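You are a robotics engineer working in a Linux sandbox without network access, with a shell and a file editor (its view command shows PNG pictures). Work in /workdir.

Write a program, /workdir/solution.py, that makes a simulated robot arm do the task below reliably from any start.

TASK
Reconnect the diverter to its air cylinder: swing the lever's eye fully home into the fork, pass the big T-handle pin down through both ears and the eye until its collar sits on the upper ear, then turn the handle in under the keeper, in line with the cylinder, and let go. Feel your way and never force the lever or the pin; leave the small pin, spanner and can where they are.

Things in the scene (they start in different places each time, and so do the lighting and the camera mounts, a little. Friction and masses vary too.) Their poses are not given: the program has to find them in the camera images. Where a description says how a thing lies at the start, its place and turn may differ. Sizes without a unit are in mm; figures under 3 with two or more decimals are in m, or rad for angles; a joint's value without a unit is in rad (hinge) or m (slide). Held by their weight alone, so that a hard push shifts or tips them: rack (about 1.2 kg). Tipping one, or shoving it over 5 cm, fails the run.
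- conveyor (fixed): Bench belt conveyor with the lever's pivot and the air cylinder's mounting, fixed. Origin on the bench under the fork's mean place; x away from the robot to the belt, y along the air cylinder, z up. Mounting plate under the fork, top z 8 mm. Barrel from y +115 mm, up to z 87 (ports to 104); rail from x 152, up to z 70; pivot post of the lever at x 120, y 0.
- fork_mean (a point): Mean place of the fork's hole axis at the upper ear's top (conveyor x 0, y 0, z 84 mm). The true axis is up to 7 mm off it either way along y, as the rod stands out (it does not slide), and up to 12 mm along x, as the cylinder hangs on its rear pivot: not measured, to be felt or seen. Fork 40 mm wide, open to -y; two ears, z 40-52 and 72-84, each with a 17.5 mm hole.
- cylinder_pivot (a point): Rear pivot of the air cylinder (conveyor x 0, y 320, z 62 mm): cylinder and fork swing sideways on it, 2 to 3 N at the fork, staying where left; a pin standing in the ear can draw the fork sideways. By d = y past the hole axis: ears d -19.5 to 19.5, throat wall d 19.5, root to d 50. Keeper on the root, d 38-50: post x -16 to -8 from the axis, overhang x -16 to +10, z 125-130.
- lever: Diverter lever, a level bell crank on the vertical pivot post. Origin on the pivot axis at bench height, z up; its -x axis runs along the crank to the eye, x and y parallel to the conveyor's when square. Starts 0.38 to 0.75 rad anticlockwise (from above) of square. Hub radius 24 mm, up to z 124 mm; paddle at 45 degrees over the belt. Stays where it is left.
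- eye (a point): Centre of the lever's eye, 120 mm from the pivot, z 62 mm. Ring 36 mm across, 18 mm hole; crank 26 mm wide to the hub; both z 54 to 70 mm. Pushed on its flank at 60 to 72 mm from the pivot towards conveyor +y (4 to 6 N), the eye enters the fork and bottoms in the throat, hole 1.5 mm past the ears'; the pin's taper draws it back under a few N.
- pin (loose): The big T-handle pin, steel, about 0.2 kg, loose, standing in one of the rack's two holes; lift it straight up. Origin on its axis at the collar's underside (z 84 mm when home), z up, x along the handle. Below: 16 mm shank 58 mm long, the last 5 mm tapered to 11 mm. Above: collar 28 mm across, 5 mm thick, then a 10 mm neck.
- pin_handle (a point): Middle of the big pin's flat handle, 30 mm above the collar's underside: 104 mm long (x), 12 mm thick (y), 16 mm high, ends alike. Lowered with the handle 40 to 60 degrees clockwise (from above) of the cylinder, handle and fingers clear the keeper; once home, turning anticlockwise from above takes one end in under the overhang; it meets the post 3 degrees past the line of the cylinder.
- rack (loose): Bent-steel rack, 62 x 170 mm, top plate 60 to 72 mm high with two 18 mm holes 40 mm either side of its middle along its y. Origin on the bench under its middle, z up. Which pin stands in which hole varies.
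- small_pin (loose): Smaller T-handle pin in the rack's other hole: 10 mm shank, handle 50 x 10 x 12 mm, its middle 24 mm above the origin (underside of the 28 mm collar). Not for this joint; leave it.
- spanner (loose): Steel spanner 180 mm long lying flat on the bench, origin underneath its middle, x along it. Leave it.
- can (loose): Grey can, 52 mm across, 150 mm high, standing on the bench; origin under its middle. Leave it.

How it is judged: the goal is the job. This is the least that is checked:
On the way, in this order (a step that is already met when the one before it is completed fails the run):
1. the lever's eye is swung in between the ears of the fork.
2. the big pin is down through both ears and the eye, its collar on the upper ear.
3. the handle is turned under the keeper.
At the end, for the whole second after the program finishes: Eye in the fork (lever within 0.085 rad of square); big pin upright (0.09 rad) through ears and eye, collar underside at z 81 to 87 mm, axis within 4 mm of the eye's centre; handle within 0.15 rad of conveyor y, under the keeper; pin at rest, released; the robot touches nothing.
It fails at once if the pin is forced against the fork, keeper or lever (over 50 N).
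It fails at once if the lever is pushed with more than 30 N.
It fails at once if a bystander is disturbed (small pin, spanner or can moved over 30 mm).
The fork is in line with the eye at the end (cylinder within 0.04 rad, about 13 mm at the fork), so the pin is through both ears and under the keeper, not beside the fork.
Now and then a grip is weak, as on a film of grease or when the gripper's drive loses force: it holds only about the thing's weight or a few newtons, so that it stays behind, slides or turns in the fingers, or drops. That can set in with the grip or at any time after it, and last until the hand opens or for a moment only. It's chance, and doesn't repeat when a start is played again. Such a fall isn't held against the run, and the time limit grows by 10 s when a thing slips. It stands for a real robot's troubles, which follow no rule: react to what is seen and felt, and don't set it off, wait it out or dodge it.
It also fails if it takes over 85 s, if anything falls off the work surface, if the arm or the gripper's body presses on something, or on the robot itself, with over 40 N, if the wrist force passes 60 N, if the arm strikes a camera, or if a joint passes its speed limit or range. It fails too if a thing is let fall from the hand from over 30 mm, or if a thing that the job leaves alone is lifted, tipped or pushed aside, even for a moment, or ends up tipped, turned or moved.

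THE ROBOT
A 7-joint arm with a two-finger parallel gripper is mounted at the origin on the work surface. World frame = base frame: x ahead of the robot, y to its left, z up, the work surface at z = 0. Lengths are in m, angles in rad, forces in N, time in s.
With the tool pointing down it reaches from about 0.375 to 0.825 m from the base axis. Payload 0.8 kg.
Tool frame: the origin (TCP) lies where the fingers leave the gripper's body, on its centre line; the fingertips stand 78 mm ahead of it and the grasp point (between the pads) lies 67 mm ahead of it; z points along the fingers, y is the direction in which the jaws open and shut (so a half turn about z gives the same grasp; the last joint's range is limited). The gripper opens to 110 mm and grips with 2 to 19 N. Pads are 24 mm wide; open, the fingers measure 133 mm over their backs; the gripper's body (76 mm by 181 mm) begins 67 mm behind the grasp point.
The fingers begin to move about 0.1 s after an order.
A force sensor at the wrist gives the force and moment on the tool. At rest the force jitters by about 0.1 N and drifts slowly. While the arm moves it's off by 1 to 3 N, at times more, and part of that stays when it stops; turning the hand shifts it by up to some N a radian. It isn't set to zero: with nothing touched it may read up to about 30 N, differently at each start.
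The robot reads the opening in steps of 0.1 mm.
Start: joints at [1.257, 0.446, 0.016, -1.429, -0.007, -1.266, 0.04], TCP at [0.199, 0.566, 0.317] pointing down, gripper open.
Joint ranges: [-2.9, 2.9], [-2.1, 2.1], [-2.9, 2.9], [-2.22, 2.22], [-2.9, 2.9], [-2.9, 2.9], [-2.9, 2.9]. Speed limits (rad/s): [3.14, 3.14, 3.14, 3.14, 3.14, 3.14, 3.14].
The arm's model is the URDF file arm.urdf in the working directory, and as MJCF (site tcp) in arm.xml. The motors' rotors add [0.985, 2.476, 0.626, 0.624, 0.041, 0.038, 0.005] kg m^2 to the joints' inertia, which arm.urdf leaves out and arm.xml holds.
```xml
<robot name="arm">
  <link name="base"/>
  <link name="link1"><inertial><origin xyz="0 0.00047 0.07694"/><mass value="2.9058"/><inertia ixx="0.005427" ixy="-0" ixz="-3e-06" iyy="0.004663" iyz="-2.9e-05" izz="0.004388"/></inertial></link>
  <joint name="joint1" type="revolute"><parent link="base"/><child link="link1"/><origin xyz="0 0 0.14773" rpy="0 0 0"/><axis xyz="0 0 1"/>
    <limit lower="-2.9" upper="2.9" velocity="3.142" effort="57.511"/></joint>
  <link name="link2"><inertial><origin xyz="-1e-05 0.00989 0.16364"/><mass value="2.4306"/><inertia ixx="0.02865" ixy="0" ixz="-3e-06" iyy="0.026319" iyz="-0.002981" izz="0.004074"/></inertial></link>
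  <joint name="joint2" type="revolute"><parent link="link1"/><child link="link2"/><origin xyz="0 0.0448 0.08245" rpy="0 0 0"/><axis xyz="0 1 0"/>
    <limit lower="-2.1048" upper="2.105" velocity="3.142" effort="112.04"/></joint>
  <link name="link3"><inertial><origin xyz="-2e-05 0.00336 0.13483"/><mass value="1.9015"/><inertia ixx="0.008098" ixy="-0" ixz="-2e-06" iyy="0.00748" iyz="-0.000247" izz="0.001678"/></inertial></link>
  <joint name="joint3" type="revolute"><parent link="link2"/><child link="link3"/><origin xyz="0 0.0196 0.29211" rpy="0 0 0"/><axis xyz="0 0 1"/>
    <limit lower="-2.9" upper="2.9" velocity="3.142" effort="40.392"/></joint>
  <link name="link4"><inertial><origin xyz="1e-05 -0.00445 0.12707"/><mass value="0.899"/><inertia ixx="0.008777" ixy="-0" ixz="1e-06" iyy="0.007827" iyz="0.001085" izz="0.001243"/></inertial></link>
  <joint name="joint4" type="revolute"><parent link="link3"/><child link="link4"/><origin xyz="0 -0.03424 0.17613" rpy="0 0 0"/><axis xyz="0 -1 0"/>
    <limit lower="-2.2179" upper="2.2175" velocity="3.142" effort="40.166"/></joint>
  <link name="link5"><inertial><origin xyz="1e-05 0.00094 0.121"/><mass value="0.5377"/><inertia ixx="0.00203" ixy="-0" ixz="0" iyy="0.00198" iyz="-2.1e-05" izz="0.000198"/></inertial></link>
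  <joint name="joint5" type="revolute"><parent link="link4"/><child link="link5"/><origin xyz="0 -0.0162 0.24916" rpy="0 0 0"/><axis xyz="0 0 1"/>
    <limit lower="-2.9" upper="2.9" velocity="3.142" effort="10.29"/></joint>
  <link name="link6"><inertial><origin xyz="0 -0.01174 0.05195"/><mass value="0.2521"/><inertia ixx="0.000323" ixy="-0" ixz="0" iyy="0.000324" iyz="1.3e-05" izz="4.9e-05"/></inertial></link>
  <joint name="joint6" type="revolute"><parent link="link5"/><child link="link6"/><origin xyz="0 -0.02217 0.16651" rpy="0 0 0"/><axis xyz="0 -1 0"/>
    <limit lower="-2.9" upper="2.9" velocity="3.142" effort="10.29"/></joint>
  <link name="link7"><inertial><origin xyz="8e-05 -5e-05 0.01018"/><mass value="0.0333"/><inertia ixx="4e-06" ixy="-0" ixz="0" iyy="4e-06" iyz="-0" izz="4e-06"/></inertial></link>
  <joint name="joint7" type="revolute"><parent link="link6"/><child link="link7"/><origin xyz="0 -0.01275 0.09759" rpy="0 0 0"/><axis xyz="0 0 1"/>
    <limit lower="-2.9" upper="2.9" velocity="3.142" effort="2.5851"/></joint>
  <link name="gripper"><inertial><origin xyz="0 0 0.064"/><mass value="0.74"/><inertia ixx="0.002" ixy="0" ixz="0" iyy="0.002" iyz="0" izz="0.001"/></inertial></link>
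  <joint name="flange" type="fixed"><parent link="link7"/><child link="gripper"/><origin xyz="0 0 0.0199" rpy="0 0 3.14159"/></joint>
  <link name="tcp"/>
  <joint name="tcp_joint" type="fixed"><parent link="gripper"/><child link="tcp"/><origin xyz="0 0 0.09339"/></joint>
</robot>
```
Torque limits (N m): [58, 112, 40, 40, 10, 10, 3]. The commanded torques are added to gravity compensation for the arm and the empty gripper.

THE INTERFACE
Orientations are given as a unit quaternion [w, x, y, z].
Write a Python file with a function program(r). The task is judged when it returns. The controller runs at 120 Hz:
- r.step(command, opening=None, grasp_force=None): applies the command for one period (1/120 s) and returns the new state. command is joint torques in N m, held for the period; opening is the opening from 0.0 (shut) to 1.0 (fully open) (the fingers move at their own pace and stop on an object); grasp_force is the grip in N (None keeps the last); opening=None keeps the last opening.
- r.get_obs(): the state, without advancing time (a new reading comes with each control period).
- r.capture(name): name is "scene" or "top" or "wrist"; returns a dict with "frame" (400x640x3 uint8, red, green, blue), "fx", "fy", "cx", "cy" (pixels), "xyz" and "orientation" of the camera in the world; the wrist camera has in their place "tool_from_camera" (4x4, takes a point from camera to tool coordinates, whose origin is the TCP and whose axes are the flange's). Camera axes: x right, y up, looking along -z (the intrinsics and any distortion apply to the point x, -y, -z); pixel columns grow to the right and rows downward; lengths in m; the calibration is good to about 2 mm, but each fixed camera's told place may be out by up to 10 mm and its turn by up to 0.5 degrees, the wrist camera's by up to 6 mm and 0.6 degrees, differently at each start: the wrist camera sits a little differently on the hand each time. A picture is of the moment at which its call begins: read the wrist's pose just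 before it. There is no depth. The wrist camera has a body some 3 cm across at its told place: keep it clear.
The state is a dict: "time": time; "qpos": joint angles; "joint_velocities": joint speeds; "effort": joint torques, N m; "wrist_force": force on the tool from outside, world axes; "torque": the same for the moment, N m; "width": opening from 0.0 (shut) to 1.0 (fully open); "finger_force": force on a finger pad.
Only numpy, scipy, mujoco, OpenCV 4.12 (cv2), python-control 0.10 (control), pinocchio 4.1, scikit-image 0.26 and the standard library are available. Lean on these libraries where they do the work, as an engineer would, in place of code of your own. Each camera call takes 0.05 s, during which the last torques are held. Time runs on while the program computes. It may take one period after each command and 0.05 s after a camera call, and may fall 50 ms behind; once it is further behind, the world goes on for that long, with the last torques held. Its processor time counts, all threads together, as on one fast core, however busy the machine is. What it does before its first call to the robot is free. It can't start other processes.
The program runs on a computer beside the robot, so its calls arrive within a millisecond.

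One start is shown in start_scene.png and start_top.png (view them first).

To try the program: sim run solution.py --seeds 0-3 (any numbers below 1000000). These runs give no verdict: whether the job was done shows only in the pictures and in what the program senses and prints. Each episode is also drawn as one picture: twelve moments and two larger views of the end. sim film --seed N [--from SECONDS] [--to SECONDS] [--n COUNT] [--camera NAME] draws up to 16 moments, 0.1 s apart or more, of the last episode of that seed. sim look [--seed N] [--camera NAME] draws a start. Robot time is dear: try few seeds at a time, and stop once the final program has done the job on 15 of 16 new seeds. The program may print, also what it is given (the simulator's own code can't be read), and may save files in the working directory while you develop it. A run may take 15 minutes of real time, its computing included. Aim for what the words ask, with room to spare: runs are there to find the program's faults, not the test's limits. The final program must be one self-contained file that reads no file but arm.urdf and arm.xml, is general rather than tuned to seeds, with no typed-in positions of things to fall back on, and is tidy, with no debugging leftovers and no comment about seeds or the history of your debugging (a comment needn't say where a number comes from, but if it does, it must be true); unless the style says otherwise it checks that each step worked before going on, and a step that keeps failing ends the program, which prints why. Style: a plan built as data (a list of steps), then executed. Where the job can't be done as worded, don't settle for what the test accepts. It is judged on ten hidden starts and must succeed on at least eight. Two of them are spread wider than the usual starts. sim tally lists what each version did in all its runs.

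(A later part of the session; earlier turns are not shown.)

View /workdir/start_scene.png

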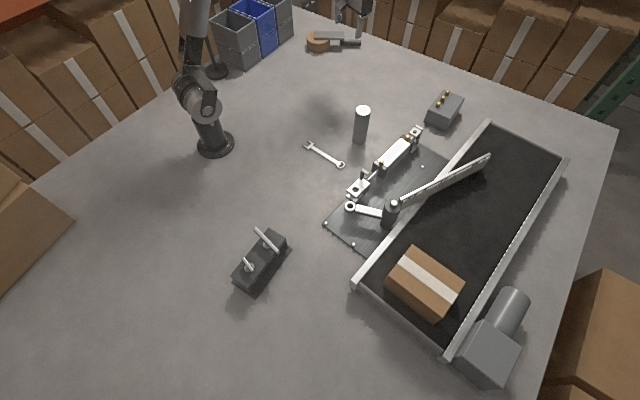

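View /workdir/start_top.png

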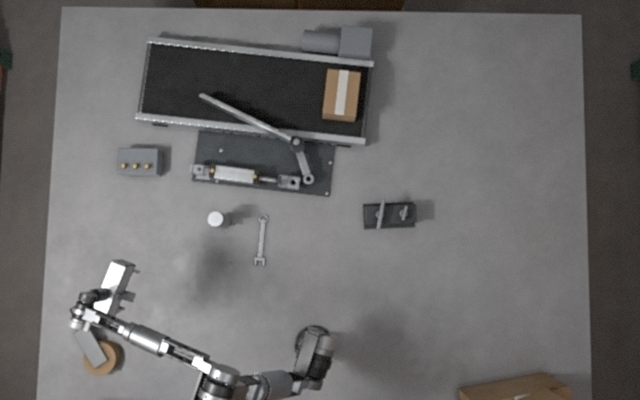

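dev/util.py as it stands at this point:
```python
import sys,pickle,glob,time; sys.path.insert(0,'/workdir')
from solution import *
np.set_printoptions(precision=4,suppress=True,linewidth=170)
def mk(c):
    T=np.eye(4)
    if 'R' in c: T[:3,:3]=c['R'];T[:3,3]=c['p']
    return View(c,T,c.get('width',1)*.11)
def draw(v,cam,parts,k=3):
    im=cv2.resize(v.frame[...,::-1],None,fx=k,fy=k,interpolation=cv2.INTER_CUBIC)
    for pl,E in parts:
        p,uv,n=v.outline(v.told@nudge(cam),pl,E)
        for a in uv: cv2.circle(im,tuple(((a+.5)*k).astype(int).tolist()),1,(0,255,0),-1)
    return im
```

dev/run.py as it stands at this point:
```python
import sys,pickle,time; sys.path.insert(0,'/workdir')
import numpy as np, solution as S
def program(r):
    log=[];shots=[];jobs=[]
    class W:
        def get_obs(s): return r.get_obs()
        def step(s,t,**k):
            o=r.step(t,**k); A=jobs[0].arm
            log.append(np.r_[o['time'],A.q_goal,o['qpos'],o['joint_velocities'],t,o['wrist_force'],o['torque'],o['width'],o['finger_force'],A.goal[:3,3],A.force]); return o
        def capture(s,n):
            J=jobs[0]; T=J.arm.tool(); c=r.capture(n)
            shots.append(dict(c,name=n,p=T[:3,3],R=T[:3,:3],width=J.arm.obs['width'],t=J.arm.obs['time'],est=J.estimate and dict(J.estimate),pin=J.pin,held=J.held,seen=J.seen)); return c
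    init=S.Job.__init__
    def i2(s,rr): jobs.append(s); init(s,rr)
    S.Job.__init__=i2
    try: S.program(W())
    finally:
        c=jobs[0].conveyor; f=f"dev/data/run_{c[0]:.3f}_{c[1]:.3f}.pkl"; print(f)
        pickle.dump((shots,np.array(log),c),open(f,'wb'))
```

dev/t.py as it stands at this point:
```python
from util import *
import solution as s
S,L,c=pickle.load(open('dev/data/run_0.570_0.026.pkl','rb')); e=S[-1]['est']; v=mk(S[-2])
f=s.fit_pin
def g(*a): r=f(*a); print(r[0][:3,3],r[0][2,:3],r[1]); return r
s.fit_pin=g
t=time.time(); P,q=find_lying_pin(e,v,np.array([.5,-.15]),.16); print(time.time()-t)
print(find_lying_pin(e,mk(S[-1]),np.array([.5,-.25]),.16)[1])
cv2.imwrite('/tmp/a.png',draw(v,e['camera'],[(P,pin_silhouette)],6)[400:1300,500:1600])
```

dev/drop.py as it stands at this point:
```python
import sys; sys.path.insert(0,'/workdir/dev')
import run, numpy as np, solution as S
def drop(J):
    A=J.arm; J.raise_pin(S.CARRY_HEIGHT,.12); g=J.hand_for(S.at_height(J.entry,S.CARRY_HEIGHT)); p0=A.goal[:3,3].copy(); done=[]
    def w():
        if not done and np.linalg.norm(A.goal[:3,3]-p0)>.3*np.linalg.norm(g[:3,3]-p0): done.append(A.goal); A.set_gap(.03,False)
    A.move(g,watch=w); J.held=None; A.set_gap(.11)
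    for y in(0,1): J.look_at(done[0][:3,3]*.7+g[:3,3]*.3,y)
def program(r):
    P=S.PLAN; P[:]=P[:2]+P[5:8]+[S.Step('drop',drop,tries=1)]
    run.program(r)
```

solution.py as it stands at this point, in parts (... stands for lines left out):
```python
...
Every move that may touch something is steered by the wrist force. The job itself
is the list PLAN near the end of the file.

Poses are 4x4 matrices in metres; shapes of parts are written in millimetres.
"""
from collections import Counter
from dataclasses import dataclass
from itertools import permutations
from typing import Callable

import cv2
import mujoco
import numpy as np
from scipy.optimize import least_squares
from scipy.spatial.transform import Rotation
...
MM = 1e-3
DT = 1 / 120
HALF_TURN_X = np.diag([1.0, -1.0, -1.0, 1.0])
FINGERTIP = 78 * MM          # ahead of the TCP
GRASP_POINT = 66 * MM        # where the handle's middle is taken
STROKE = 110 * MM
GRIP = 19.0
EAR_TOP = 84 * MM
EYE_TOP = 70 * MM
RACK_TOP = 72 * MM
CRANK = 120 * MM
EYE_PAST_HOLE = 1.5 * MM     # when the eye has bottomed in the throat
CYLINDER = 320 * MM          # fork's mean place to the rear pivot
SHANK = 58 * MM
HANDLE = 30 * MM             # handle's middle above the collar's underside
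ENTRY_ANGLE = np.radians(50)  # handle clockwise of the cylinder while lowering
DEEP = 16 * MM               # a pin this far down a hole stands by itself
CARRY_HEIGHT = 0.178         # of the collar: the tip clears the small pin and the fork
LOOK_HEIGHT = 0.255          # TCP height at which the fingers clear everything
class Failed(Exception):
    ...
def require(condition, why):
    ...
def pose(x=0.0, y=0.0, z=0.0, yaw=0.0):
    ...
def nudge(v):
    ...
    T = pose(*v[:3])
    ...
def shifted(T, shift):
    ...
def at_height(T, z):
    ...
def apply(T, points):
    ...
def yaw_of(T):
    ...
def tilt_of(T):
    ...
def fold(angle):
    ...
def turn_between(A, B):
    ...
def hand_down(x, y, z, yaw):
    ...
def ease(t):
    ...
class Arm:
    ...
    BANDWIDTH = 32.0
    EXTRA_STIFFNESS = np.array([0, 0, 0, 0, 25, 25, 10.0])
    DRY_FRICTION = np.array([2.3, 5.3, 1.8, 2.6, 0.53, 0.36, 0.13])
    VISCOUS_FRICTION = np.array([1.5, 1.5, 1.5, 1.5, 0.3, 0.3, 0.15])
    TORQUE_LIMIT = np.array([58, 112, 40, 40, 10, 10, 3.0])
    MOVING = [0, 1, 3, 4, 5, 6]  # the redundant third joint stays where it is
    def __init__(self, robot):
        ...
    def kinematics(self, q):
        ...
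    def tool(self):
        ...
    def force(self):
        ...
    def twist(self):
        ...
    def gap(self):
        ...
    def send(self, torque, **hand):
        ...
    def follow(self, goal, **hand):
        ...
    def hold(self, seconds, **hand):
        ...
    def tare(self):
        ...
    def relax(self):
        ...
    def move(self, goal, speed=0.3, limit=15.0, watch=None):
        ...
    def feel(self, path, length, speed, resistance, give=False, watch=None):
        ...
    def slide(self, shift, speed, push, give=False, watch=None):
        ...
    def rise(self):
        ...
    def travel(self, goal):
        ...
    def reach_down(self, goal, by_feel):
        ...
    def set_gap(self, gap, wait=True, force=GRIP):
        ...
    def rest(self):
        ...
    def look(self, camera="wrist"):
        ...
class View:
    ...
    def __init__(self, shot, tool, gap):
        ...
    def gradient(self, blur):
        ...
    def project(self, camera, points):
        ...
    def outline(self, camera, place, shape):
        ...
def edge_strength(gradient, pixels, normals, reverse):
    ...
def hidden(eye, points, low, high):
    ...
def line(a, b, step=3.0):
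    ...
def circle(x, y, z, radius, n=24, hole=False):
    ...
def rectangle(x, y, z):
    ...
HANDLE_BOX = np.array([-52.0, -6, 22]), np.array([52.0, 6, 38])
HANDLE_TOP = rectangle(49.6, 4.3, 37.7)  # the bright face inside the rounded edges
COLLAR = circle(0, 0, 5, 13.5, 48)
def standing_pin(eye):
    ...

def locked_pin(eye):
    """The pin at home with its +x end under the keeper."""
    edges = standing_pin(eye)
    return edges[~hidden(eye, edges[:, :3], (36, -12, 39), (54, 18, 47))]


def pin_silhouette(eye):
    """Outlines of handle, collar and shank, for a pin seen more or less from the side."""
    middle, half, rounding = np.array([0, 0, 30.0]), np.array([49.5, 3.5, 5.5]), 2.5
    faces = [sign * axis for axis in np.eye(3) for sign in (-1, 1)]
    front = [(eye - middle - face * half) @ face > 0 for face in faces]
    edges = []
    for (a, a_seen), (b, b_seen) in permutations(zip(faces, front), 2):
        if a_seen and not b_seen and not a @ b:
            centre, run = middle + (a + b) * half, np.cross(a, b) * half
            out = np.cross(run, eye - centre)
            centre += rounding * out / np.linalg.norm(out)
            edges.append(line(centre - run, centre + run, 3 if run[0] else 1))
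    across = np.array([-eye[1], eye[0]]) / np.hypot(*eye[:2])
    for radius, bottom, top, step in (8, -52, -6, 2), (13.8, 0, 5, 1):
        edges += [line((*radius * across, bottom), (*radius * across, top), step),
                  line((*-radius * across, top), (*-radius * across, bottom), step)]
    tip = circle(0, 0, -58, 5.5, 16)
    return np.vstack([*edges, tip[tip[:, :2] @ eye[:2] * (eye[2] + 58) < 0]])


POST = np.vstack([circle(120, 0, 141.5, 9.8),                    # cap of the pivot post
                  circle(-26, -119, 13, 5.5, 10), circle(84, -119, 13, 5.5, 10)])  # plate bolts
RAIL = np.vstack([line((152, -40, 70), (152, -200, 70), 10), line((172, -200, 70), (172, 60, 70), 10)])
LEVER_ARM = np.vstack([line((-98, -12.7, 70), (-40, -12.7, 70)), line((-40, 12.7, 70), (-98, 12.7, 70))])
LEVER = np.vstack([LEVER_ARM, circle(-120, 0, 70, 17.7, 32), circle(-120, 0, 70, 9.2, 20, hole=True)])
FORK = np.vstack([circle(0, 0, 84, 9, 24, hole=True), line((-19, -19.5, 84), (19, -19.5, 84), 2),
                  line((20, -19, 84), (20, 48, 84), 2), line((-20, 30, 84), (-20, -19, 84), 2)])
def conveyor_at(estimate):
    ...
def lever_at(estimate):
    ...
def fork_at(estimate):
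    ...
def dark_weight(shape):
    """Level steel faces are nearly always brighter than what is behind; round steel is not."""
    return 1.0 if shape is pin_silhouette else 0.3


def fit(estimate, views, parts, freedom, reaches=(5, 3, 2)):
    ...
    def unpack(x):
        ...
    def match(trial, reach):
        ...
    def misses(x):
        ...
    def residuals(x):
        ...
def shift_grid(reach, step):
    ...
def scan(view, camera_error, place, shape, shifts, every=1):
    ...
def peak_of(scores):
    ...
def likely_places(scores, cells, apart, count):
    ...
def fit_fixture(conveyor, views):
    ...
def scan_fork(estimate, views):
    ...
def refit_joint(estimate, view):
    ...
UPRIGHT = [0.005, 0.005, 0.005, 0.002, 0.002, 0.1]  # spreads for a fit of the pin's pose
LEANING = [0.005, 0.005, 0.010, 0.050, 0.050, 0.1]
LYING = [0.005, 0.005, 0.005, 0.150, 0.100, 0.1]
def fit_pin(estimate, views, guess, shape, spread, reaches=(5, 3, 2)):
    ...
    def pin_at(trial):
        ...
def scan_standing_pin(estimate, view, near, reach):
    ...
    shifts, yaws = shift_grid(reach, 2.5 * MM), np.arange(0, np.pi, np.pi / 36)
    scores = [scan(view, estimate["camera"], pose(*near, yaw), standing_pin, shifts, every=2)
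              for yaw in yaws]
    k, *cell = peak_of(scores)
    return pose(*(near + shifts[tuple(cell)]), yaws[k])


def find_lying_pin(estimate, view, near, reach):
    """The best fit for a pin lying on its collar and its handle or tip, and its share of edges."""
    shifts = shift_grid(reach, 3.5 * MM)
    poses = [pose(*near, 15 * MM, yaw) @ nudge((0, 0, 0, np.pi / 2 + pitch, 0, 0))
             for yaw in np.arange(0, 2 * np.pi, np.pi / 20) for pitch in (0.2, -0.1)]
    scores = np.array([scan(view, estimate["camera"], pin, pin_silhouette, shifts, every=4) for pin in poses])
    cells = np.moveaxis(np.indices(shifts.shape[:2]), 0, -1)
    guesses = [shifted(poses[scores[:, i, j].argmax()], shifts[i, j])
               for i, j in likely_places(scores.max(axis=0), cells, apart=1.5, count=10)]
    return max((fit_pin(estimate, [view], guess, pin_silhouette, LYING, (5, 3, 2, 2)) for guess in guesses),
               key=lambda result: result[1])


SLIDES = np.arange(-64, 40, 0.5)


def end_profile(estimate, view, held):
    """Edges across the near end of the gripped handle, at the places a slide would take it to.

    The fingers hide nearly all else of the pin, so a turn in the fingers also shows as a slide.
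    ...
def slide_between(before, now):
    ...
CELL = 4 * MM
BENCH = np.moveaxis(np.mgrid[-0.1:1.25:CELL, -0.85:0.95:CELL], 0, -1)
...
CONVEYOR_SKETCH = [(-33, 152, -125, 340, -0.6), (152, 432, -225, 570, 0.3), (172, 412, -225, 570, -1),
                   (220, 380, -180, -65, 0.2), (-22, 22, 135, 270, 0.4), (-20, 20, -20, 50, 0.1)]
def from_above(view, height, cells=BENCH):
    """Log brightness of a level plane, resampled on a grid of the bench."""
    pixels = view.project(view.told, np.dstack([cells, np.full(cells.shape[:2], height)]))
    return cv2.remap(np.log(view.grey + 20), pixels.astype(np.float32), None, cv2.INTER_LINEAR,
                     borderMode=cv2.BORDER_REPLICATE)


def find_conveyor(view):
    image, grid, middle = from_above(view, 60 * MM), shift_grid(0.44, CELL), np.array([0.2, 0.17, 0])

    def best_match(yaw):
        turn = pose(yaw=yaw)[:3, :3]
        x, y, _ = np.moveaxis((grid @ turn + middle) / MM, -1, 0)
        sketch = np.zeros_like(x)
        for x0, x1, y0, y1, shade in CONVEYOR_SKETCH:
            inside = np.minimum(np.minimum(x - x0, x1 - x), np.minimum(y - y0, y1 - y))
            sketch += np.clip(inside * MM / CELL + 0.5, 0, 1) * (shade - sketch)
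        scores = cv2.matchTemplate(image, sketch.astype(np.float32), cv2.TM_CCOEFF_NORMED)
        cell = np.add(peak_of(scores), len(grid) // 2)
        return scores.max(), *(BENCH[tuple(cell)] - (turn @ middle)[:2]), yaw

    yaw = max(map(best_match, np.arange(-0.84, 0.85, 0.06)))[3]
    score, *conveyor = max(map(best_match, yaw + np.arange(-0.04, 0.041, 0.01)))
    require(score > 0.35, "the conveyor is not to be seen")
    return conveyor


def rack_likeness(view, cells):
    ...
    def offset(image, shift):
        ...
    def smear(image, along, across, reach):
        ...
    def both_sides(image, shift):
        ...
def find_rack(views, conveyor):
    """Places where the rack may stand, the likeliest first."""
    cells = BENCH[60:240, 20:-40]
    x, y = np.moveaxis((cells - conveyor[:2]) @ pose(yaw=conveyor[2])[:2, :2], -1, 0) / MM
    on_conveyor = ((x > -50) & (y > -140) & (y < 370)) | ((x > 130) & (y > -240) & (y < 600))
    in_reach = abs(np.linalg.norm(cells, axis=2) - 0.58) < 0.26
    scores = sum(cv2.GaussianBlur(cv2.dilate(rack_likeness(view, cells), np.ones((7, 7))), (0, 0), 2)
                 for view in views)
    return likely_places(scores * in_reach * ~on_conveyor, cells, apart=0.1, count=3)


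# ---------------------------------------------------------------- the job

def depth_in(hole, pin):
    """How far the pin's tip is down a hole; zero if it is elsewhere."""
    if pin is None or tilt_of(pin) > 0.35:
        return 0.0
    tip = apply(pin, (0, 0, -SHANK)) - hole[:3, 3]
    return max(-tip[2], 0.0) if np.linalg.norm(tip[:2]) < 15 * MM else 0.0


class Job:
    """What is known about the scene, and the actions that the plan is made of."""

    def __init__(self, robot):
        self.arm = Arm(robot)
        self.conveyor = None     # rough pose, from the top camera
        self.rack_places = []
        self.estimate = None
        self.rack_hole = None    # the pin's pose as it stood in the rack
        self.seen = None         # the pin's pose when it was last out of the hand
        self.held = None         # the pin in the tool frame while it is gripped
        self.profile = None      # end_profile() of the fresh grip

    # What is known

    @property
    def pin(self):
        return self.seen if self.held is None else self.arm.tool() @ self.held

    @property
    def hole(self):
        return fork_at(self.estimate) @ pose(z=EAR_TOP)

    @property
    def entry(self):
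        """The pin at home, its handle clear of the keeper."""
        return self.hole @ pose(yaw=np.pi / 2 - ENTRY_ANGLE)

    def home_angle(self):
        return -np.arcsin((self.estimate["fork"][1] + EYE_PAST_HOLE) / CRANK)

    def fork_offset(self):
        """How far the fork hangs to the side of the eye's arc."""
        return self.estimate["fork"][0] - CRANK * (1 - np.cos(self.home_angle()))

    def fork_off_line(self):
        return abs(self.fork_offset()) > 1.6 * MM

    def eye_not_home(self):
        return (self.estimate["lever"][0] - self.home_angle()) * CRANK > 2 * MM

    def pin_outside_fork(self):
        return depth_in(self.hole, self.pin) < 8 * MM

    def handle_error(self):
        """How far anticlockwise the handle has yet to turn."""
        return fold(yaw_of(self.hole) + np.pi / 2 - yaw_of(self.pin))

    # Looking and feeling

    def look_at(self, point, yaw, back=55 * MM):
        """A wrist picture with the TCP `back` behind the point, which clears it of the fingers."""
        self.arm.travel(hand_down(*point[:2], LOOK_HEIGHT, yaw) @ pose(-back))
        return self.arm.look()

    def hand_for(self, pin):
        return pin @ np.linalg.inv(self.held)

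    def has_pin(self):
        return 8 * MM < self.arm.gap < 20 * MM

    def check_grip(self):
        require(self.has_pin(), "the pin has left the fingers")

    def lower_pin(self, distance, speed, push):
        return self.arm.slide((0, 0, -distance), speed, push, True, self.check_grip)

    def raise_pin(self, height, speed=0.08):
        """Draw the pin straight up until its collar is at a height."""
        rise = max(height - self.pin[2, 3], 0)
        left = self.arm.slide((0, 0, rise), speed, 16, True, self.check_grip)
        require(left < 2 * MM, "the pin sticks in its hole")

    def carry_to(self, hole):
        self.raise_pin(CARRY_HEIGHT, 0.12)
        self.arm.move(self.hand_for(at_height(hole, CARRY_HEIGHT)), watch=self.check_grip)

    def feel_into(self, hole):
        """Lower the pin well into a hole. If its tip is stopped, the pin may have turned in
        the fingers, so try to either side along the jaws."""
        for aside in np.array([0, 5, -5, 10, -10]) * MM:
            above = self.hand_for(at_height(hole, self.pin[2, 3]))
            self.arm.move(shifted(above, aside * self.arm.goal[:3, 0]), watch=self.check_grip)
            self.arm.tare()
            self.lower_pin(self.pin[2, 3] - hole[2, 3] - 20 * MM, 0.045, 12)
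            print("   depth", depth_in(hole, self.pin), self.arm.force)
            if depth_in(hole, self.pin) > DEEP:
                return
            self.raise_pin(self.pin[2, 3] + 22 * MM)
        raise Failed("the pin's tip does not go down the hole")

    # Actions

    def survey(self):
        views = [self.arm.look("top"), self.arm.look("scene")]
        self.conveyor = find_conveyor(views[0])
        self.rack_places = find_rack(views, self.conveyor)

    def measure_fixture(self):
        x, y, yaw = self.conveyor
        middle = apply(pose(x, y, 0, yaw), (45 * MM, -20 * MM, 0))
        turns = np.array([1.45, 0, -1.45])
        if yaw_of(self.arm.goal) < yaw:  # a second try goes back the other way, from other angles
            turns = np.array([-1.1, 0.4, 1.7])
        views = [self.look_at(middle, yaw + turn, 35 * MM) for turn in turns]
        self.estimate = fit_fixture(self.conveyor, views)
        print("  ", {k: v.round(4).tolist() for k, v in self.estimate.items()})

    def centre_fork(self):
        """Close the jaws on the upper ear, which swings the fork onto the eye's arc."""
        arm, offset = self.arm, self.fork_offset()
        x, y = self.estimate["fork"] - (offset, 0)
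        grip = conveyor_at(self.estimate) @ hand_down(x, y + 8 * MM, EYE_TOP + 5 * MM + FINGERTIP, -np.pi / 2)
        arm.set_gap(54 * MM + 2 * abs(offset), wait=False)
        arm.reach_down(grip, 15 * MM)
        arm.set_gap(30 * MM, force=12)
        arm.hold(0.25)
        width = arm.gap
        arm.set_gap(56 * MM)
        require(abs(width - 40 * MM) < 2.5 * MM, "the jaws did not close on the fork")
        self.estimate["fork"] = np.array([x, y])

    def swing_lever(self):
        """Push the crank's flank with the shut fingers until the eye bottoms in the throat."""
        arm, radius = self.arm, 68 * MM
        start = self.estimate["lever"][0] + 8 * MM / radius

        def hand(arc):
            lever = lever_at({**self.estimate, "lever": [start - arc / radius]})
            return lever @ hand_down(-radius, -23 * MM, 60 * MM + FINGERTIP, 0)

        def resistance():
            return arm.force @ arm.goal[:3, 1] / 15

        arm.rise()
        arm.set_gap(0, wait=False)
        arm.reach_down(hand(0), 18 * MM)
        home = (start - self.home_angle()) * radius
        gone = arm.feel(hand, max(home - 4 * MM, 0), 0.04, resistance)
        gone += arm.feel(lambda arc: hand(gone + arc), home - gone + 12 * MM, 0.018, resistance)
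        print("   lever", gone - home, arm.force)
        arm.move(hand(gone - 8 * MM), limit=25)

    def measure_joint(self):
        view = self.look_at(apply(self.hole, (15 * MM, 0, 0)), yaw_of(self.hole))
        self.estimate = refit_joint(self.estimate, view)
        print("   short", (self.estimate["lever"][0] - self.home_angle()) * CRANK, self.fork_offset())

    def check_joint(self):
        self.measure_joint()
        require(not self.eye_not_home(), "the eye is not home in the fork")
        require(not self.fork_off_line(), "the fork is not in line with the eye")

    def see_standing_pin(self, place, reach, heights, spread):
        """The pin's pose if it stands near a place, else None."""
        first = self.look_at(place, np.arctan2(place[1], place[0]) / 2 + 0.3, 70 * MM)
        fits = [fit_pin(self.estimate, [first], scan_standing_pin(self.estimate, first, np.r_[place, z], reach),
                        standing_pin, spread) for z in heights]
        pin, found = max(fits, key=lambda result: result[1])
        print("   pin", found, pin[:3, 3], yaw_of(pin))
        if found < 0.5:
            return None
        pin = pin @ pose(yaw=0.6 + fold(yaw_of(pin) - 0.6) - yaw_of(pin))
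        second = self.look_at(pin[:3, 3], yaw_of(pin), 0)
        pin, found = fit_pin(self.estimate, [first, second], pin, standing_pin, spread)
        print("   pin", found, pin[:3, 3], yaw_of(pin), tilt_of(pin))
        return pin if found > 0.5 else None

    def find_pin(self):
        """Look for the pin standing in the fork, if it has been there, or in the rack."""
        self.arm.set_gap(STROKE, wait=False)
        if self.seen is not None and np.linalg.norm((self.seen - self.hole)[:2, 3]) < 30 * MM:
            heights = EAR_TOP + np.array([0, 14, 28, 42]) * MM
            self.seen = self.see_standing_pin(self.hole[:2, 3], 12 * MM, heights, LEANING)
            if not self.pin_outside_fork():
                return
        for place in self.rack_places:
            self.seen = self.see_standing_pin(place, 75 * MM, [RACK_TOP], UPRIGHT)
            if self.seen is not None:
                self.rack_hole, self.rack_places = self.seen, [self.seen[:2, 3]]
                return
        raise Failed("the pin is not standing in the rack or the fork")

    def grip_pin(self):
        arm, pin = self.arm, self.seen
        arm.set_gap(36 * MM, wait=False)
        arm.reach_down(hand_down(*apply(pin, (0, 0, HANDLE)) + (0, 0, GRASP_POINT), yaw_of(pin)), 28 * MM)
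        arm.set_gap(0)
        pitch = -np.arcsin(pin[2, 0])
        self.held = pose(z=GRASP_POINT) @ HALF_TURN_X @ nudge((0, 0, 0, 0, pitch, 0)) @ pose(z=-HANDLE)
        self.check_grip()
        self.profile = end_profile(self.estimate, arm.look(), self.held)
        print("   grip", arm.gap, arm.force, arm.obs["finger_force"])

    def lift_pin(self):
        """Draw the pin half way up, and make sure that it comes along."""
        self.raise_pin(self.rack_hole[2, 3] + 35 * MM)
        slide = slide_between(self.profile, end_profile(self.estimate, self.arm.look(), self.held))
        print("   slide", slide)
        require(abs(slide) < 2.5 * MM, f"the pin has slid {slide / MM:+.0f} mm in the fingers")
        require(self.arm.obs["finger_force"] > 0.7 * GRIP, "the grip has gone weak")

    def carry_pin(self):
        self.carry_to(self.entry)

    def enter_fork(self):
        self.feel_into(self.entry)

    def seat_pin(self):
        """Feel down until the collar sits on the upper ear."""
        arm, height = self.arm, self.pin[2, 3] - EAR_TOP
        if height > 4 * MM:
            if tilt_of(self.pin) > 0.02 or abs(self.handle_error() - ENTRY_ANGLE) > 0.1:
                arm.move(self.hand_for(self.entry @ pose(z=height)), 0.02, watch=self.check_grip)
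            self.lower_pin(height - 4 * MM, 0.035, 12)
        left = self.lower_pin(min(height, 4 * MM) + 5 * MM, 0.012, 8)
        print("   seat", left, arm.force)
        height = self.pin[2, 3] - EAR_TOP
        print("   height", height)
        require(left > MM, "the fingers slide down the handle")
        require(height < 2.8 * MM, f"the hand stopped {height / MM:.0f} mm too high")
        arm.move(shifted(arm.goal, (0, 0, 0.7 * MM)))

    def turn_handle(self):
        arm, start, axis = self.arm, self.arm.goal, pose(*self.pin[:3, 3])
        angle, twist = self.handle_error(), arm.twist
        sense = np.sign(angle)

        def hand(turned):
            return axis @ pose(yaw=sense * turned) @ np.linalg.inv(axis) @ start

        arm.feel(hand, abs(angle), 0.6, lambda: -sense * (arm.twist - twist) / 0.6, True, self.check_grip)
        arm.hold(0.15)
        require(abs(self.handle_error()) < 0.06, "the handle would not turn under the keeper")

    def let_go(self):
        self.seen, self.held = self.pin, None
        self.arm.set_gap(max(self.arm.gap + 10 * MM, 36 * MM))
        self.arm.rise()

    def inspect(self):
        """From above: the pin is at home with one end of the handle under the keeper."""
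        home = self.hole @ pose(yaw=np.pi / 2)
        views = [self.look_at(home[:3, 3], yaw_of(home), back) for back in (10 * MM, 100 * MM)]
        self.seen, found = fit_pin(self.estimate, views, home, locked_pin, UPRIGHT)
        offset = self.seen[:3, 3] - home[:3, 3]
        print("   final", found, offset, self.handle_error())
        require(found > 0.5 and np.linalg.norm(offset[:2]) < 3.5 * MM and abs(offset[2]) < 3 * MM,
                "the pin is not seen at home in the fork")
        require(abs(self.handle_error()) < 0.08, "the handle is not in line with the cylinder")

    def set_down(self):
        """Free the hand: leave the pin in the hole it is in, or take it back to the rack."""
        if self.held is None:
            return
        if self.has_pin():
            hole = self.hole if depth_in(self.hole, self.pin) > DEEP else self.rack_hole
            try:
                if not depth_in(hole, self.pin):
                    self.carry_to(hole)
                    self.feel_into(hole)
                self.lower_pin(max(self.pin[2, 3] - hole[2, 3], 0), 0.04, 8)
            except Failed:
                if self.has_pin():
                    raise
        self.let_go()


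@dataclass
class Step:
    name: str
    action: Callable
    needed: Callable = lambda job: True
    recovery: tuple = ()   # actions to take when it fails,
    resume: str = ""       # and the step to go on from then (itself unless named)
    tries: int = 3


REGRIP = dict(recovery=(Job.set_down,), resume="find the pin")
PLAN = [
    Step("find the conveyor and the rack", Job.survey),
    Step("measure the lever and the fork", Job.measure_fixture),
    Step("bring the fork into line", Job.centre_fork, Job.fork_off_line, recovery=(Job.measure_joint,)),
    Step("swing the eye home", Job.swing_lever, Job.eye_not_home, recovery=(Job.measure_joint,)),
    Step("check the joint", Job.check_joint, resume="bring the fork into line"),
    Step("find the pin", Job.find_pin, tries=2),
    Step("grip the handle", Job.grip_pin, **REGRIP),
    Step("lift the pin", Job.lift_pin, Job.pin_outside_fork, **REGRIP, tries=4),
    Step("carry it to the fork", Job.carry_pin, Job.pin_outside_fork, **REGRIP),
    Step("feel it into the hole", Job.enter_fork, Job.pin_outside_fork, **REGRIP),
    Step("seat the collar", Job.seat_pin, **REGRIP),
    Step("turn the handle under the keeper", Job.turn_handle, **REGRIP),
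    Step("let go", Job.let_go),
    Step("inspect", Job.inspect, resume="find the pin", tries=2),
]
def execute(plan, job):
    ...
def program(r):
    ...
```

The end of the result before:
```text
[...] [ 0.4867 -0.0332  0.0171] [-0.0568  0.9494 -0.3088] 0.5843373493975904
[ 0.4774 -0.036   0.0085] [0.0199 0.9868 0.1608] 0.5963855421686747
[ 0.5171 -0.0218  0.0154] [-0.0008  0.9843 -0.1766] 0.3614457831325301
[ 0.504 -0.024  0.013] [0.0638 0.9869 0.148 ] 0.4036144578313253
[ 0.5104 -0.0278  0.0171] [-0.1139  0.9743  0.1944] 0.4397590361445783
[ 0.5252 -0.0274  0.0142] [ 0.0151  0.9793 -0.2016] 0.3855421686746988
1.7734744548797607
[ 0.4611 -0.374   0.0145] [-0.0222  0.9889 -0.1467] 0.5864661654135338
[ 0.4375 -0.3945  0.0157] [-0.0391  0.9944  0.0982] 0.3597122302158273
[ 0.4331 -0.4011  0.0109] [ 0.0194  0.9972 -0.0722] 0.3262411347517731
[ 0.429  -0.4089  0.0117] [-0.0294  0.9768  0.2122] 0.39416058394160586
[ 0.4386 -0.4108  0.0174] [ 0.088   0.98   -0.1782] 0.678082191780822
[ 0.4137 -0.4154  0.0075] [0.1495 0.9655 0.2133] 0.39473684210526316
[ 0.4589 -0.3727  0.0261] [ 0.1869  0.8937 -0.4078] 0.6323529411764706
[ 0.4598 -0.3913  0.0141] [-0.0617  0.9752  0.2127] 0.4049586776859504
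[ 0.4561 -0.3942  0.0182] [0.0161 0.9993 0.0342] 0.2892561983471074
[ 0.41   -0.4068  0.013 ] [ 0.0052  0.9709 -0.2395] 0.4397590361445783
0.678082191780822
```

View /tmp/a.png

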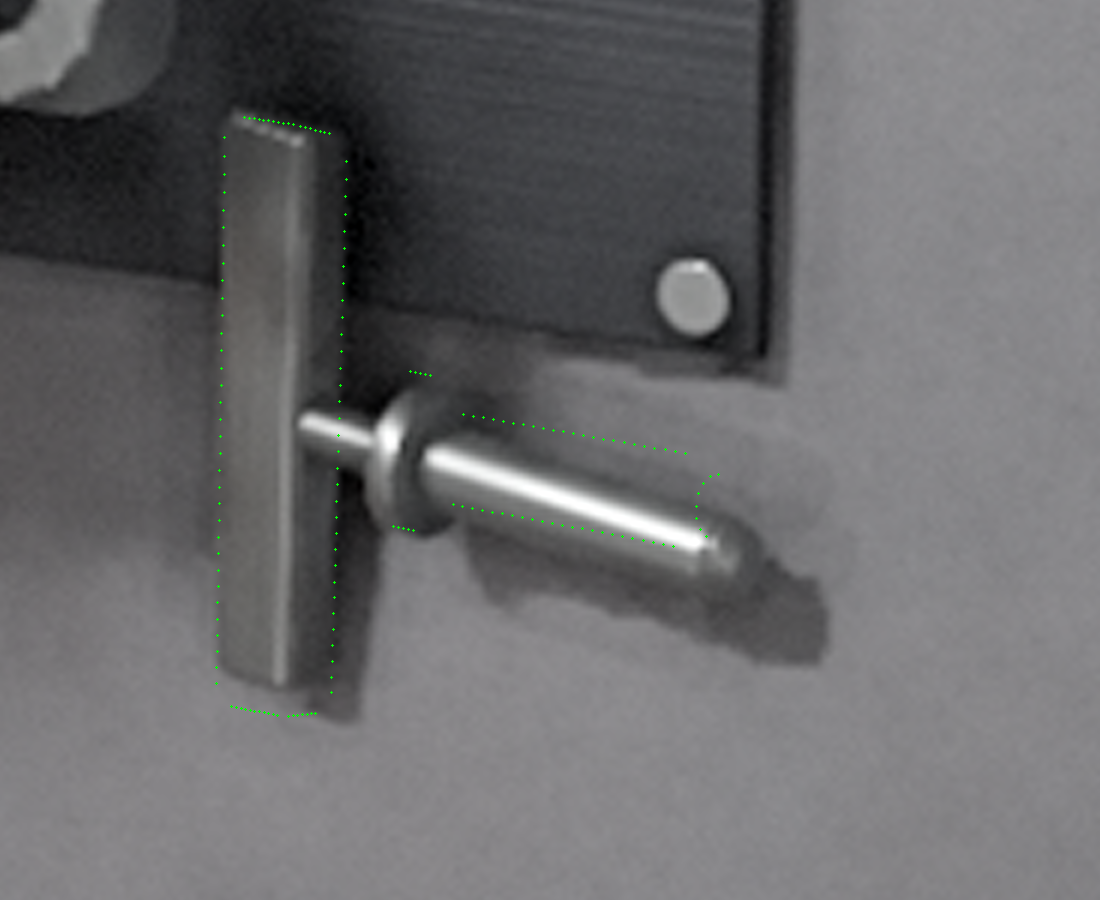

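```bash
cd /workdir; cp solution.py dev/before_lying.py; python - <<'E'
s=open('solution.py').read()
a=s.index("def pin_silhouette"); b=s.index("POST = np")
s=s[:a]+'''HANDLE_SIDE = rectangle(49.6, 6.2, 5.7)[:, [0, 2, 1, 3, 5, 4]] * (1, 1, -1, 1, 1, -1) + (0, 0, 30, 0, 0, 0)


def shank(eye):
    """Outlines of shank, neck, collar and tip, seen more or less from the side."""
    across = np.array([-eye[1], eye[0]]) / np.hypot(*eye[:2])
    edges = []
    for radius, bottom, top, step in (8, -52, -6, 2), (13.8, 0, 5, 1), (5, 9, 19, 2):
        edges += [line((*radius * across, bottom), (*radius * across, top), step),
                  line((*-radius * across, top), (*-radius * across, bottom), step)]
    tip = circle(0, 0, -58, 5.5, 24)
    return np.vstack([*edges, tip[tip[:, :2] @ eye[:2] * (eye[2] + 58) > 0]])


'''+s[b:]
s=s.replace("from itertools import permutations\n","").replace("shape is pin_silhouette","shape is shank")
a=s.index("def find_lying_pin"); b=s.index("SLIDES = np")
s=s[:a]+'''def scan_lying_pin(estimate, view, near, reach, rack):
    """The best score and pose for a pin lying on its side near a place, away from the rack."""
    shifts = shift_grid(reach, 3.5 * MM)
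    free = np.linalg.norm(shifts[..., :2] + near - rack, axis=2) > 65 * MM
    best = []
    for yaw in np.arange(0, 2 * np.pi, np.pi / 24):
        pin = pose(*near, 12 * MM, yaw) @ nudge((0, 0, 0, np.pi / 2 + 0.1, 0, 0)) @ pose(z=-HANDLE)
        handle, rod = (scan(view, estimate["camera"], pin, shape, shifts, every=3) for shape in (HANDLE_SIDE, shank))
        scores = handle * cv2.dilate(rod, np.ones((3, 3))) * free
        best.append((scores.max(), shifted(pin, shifts[peak_of(scores)])))
    return max(best, key=lambda result: result[0])


'''+s[b:]
open('solution.py','w').write(s)
E
cat > dev/t.py <<'E'
from util import *
S,L,c=pickle.load(open('dev/data/run_0.570_0.026.pkl','rb')); e=S[-1]['est']; v=mk(S[-2])
rack=np.array([.445,-.41])
t=time.time(); sc,g=scan_lying_pin(e,v,np.array([.5,-.15]),.16,rack); print(sc,time.time()-t)
P,q=fit_pin(e,[v],g,HANDLE_SIDE,LYING);print(q,P)
print(scan_lying_pin(e,mk(S[-1]),np.array([.5,-.25]),.16,rack)[0],scan_lying_pin(e,mk(S[3]),np.array([.55,0]),.16,rack)[0])
cv2.imwrite('/tmp/a.png',draw(v,e['camera'],[(P,HANDLE_SIDE),(P,shank)],6)[400:1300,500:1600])
E
python dev/t.py
```

View /tmp/a.png

```text
50.446503 1.1673681735992432
0.7804878048780488 [[-0.9679 -0.0516  0.2459  0.4939]
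 [ 0.2498 -0.0915  0.964  -0.0292]
 [-0.0272  0.9945  0.1015  0.0107]
 [ 0.      0.      0.      1.    ]]
23.451479 48.311718
```

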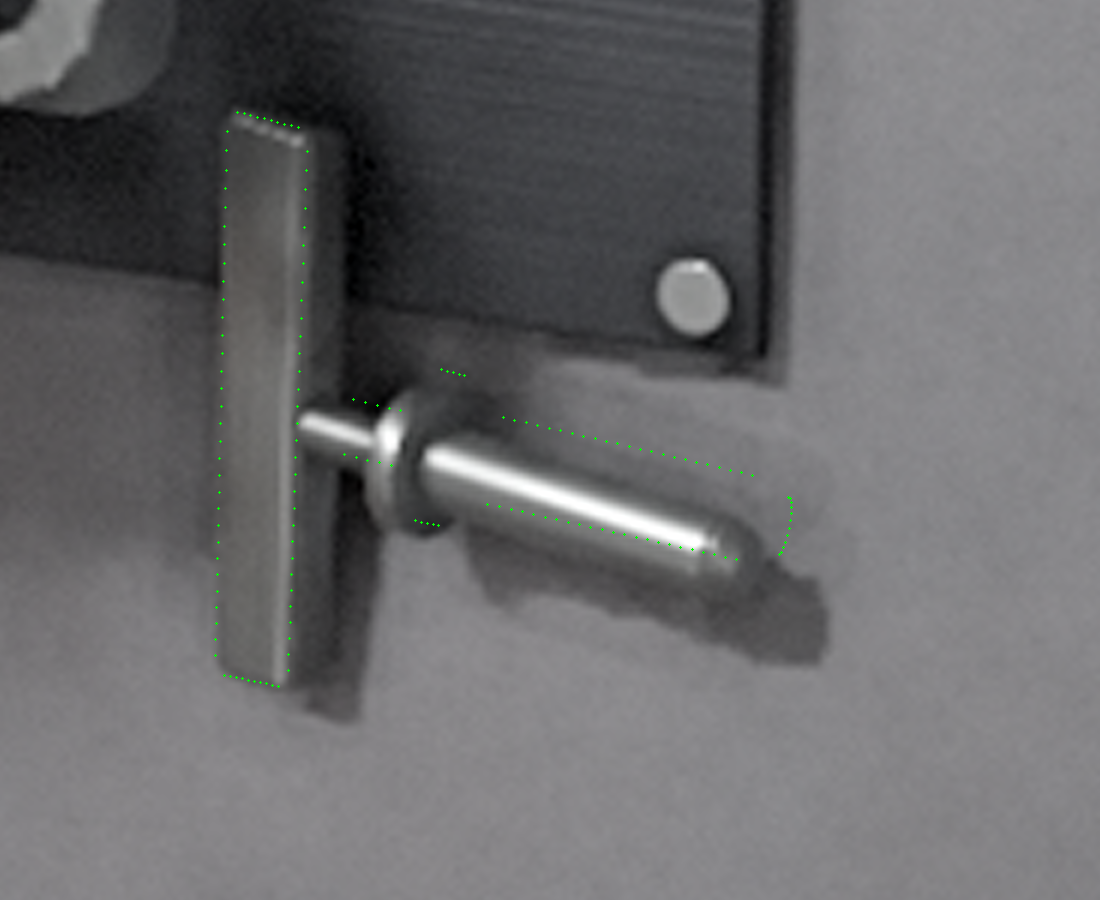

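```bash
cd /workdir; python - <<'E'
s=open('solution.py').read()
s=s.replace('''def scan_lying_pin(estimate, view, near, reach, rack):
    """The best score and pose for a pin lying on its side near a place, away from the rack."""
    shifts = shift_grid(reach, 3.5 * MM)
    free = np.linalg.norm(shifts[..., :2] + near - rack, axis=2) > 65 * MM
    best = []
''','''def scan_lying_pin(estimate, view, near, reach):
    """The best place and turn for a pin lying on its side: a bright handle with a shank beside it."""
    shifts, best = shift_grid(reach, 2.5 * MM), []
''').replace("np.ones((3, 3))) * free","np.ones((3, 3)))").replace("    return max(best, key=lambda result: result[0])\n","    return max(best, key=lambda result: result[0])[1]\n")
s=s.replace('''SLIDES = np''','''def fit_hanging_pin(estimate, view, held):
    """A pin gripped by the handle's ends, in the tool frame, after it has swung about them."""
    pins = [view.tool @ held @ pose(z=HANDLE) @ nudge((0, 0, 0, swing, 0, 0)) @ pose(z=-HANDLE)
            for swing in np.arange(-0.8, 0.8, 0.01)]
    scores = [scan(view, estimate["camera"], pin, shank, np.zeros((1, 3)))[0] for pin in pins]
    return np.linalg.inv(view.tool) @ pins[np.argmax(scores)]


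SLIDES = np''',1)
s=s.replace('''# ---------------------------------------------------------------- the job''','''def changed_places(before, after, ignore):
    """Places on the bench that differ most between two pictures, except around one point."""
    change = from_above(after, 12 * MM) - from_above(before, 12 * MM)
    change = cv2.GaussianBlur((abs(change - np.median(change)) - 0.06).clip(0, 0.4), (0, 0), 5)
    pixels = after.project(after.told, np.dstack([BENCH, np.full(change.shape, 12 * MM)]))
    elsewhere = np.linalg.norm(pixels - after.project(after.told, ignore), axis=2) > 28
    return likely_places(change * elsewhere * within_reach(BENCH), BENCH, apart=0.08, count=2)


# ---------------------------------------------------------------- the job''')
s=s.replace("    in_reach = abs(np.linalg.norm(cells, axis=2) - 0.58) < 0.26\n","").replace("scores * in_reach *","scores * within_reach(cells) *")
s=s.replace("def find_conveyor(",'''def within_reach(cells):
    return abs(np.linalg.norm(cells, axis=2) - 0.58) < 0.26


def find_conveyor(''')
s=s.replace('''        self.profile = None ''','''        self.grip_width = None
        self.bench = None        # the scene camera's picture before the pin was touched
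        self.profile = None ''')
s=s.replace("return 8 * MM < self.arm.gap < 20 * MM","return abs(self.arm.gap - self.grip_width) < 4 * MM")
s=s.replace('''        arm.set_gap(0)
        pitch''','''        arm.set_gap(0)
        self.grip_width = 12 * MM
        pitch''')
s=s.replace("self.arm.set_gap(max(self.arm.gap + 10 * MM, 36 * MM))","self.arm.set_gap(min(self.grip_width + 24 * MM, STROKE))")
s=s.replace('''        require(not self.fork_off_line(), "the fork is not in line with the eye")
''','''        require(not self.fork_off_line(), "the fork is not in line with the eye")
        self.bench = self.arm.look("scene")
''')
s=s.replace('''    def find_pin(self):
        """Look for the pin standing in the fork, if it has been there, or in the rack."""
        self.arm.set_gap(STROKE, wait=False)
        if self.seen is not None and np.linalg.norm((self.seen - self.hole)[:2, 3]) < 30 * MM:
            heights = EAR_TOP + np.array([0, 14, 28, 42]) * MM
            self.seen = self.see_standing_pin(self.hole[:2, 3], 12 * MM, heights, LEANING)
            if not self.pin_outside_fork():
                return
        for place in self.rack_places:
            self.seen = self.see_standing_pin(place, 75 * MM, [RACK_TOP], UPRIGHT)
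            if self.seen is not None:
                self.rack_hole, self.rack_places = self.seen, [self.seen[:2, 3]]
                return
        raise Failed("the pin is not standing in the rack or the fork")
''','''    def see_in_rack(self):
        for place in self.rack_places:
            pin = self.see_standing_pin(place, 75 * MM, [RACK_TOP], UPRIGHT)
            if pin is not None:
                self.rack_hole, self.rack_places = pin, [place]
                return pin
        return None

    def see_in_fork(self):
        heights = EAR_TOP + np.array([0, 14, 28, 42]) * MM
        pin = self.see_standing_pin(self.hole[:2, 3], 12 * MM, heights, LEANING)
        return pin if depth_in(self.hole, pin) else None

    def see_fallen(self):
        self.arm.travel(self.bench.tool)
        handle = apply(self.rack_hole, (0, 0, HANDLE))
        for place in changed_places(self.bench, self.arm.look("scene"), handle):
            first = self.look_at(place, 0, 80 * MM)
            pin = scan_lying_pin(self.estimate, first, place, 60 * MM)
            handle, yaw = apply(pin, (0, 0, HANDLE)), fold(yaw_of(pin) + np.pi / 2)
            views = [first] + [self.look_at(handle, yaw, back) for back in (110 * MM, 20 * MM)]
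            pin, found = fit_pin(self.estimate, views, pin, HANDLE_SIDE, LYING)
            print("   lying", place, found, apply(pin, (0, 0, HANDLE)), pin[2, :3])
            if found > 0.6:
                return pin
        return None

    def find_pin(self):
        """Look first where the pin was left; once it has been lifted it may be anywhere."""
        self.arm.set_gap(STROKE, wait=False)
        if self.seen is None:
            searches = [self.see_in_rack]
        elif np.linalg.norm((self.seen - self.hole)[:2, 3]) < 20 * MM:
            searches = [self.see_in_fork, self.see_fallen]
        elif np.linalg.norm((self.seen - self.rack_hole)[:2, 3]) < 20 * MM:
            searches = [self.see_in_rack, self.see_fallen]
        else:
            searches = [self.see_fallen]
        for search in searches:
            pin = search()
            if pin is not None:
                self.seen = pin
                return
        raise Failed("the pin is not to be seen")

    def pin_fallen(self):
        return tilt_of(self.seen) > 1

    def grasp_by_ends(self):
        """The hand over a lying handle, jaws along it, the camera on the side away from the post."""
        handle, along = apply(self.seen, (0, 0, HANDLE)), self.seen[:3, 0]
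        ahead = np.cross(along, (0, 0, -1))
        ahead /= np.linalg.norm(ahead)
        post = lever_at(self.estimate)[:3, 3] - handle
        side = np.sign(ahead[0] if np.linalg.norm(post) > 0.2 else -ahead @ post)
        grasp = pose(*handle)
        grasp[:3, :3] = np.c_[side * ahead, side * along, np.cross(ahead, along)]
        return grasp @ pose(z=9 * MM - FINGERTIP)

    def stand_fallen_pin(self):
        """Take the handle by its ends so lightly that the pin swings down as it is lifted,
        then leave it standing in the fork."""
        arm, grasp = self.arm, self.grasp_by_ends()
        rack = apply(np.linalg.inv(grasp), (*self.rack_places[0], RACK_TOP))
        require(abs(rack[0]) > 95 * MM or abs(rack[1]) > 150 * MM, "the pin lies too near the rack")
        arm.travel(grasp)
        arm.move(shifted(grasp, (0, 0, 70 * MM)), 0.15, limit=8)
        arm.tare()
        left = arm.slide((0, 0, -70 * MM), 0.045, 6)
        require(left < 7 * MM, "there is no room for the hand beside the pin")
        arm.move(shifted(arm.goal, (0, 0, MM)))
        arm.set_gap(90 * MM, force=2.5)
        self.grip_width = 104 * MM
        pivot = apply(np.linalg.inv(arm.tool()) @ self.seen, (0, 0, HANDLE))
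        self.held = pose(pivot[0], 0, pivot[2], np.pi / 2) @ HALF_TURN_X @ pose(z=-HANDLE)
        print("   ends", left, pivot, arm.gap, arm.force)
        arm.slide((0, 0, 95 * MM), 0.05, 10, watch=self.check_grip)
        arm.look()
        arm.hold(0.7)
        arm.set_gap(90 * MM)
        self.check_grip()
        self.held = fit_hanging_pin(self.estimate, arm.look(), self.held)
        print("   swing", self.held[:3, 2])
        entry = self.entry @ pose(yaw=np.pi * (np.cos(yaw_of(self.pin) - yaw_of(self.entry)) < 0))
        self.carry_to(entry)
        self.feel_into(entry)
        self.set_down()
        self.find_pin()
''')
s=s.replace('''    Step("grip the handle"''','''    Step("stand the fallen pin in the fork", Job.stand_fallen_pin, Job.pin_fallen, **REGRIP, tries=2),
    Step("grip the handle"''')
s=s.replace('''        if self.held is None:
            return
        if self.has_pin():''','''        if self.held is None:
            return
        if self.has_pin():''')
open('solution.py','w').write(s)
E
cat > dev/drop.py <<'E'
import sys; sys.path.insert(0,'/workdir/dev')
import run, numpy as np, solution as S
FR=float(open('/workdir/dev/frac').read())
def program(r):
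    orig=S.Job.check_grip; done=[]
    def cg(J):
        if not done:
            a=np.linalg.norm((J.pin-J.rack_hole)[:2,3]); b=np.linalg.norm((J.hole-J.rack_hole)[:2,3])
            if a>FR*b: done.append(1); print('   (test: fingers opened)'); J.arm.set_gap(.03,False)
        orig(J)
    S.Job.check_grip=cg
    run.program(r)
E
echo 0.2 > dev/frac; sim run dev/drop.py --seeds 6
```

```text
seed 6: ran (56.58 s, 1.52 s of it while the program computed)
  peaks (forces smoothed over 0.04 s; joint_speed as a share of its limit): {'wrist_N': 13.38, 'joint_speed': 0.9}
  printed:
      0.0 s  find the conveyor and the rack
      0.3 s  measure the lever and the fork
       {'camera': [-0.0022, -0.0025, 0.0051, -0.0032, 0.0026, 0.001], 'conveyor': [0.5016, 0.0637, -0.1032], 'fork': [0.0109, 0.0019], 'lever': [0.6267]}
      6.4 s  bring the fork into line
      9.6 s  swing the eye home
       lever 0.004894209011433434 [ -1.73368917 -13.48782479  -3.04050271]
     16.9 s  check the joint
       short -0.0003827840627575857 -1.0721138091117007e-05
     18.5 s  find the pin
       pin 0.9423076923076923 [ 0.42494828 -0.36176928  0.07126831] 0.31313531946376244
       pin 0.9471153846153846 [ 0.42497906 -0.36173834  0.07168736] 0.314291193483103 0.0011549334523563064
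     21.0 s  grip the handle
       grip 0.011897305171158052 [-0.10848878  0.13494087 -0.52516199] 18.999919295310974
     23.1 s  lift the pin
       slide -0.006
             failed: the pin has slid -6 mm in the fingers
     26.1 s  find the pin
       pin 0.9711538461538461 [ 0.42506678 -0.36150182  0.07100944] 0.3101227077123674
       pin 0.9567307692307693 [ 0.42510664 -0.36147214  0.07151946] 0.31246479645288083 0.0011328373001777893
     27.9 s  grip the handle
       grip 0.011897305171158052 [ 0.17222819  0.09411847 -0.18953836] 18.99991661310196
     30.0 s  lift the pin
       slide 0.0
     30.8 s  carry it to the fork
       (test: fingers opened)
             failed: the pin has left the fingers
     32.6 s  find the pin
       lying [ 0.44 -0.05] 0.7886178861788617 [ 0.43942769 -0.01451077  0.01436968] [-0.01961626  0.99755051 -0.06714301]
     37.2 s  stand the fallen pin in the fork
       ends 0.001785681178196677 [-8.08039751e-05 -1.88486023e-04  7.14410991e-02] 0.10469628550619084 [-0.22918846 -0.01362769 -0.5402269 ]
       swing [ 5.72867460e-01 -2.83482542e-17 -8.19648018e-01]
       depth 0.03779503154096627 [0.15264115 0.02825261 0.06290207]
             failed: the move is beyond the arm's reach
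     54.5 s  find the pin
             failed: the move is beyond the arm's reach
     54.9 s  find the pin
             failed: the move is beyond the arm's reach
    Stopped: 'find the pin' keeps failing: the move is beyond the arm's reach.
    dev/data/run_0.508_0.053.pkl
seed 6 drawn, picture: /workdir/pics/film_12_6.png
1 run
```

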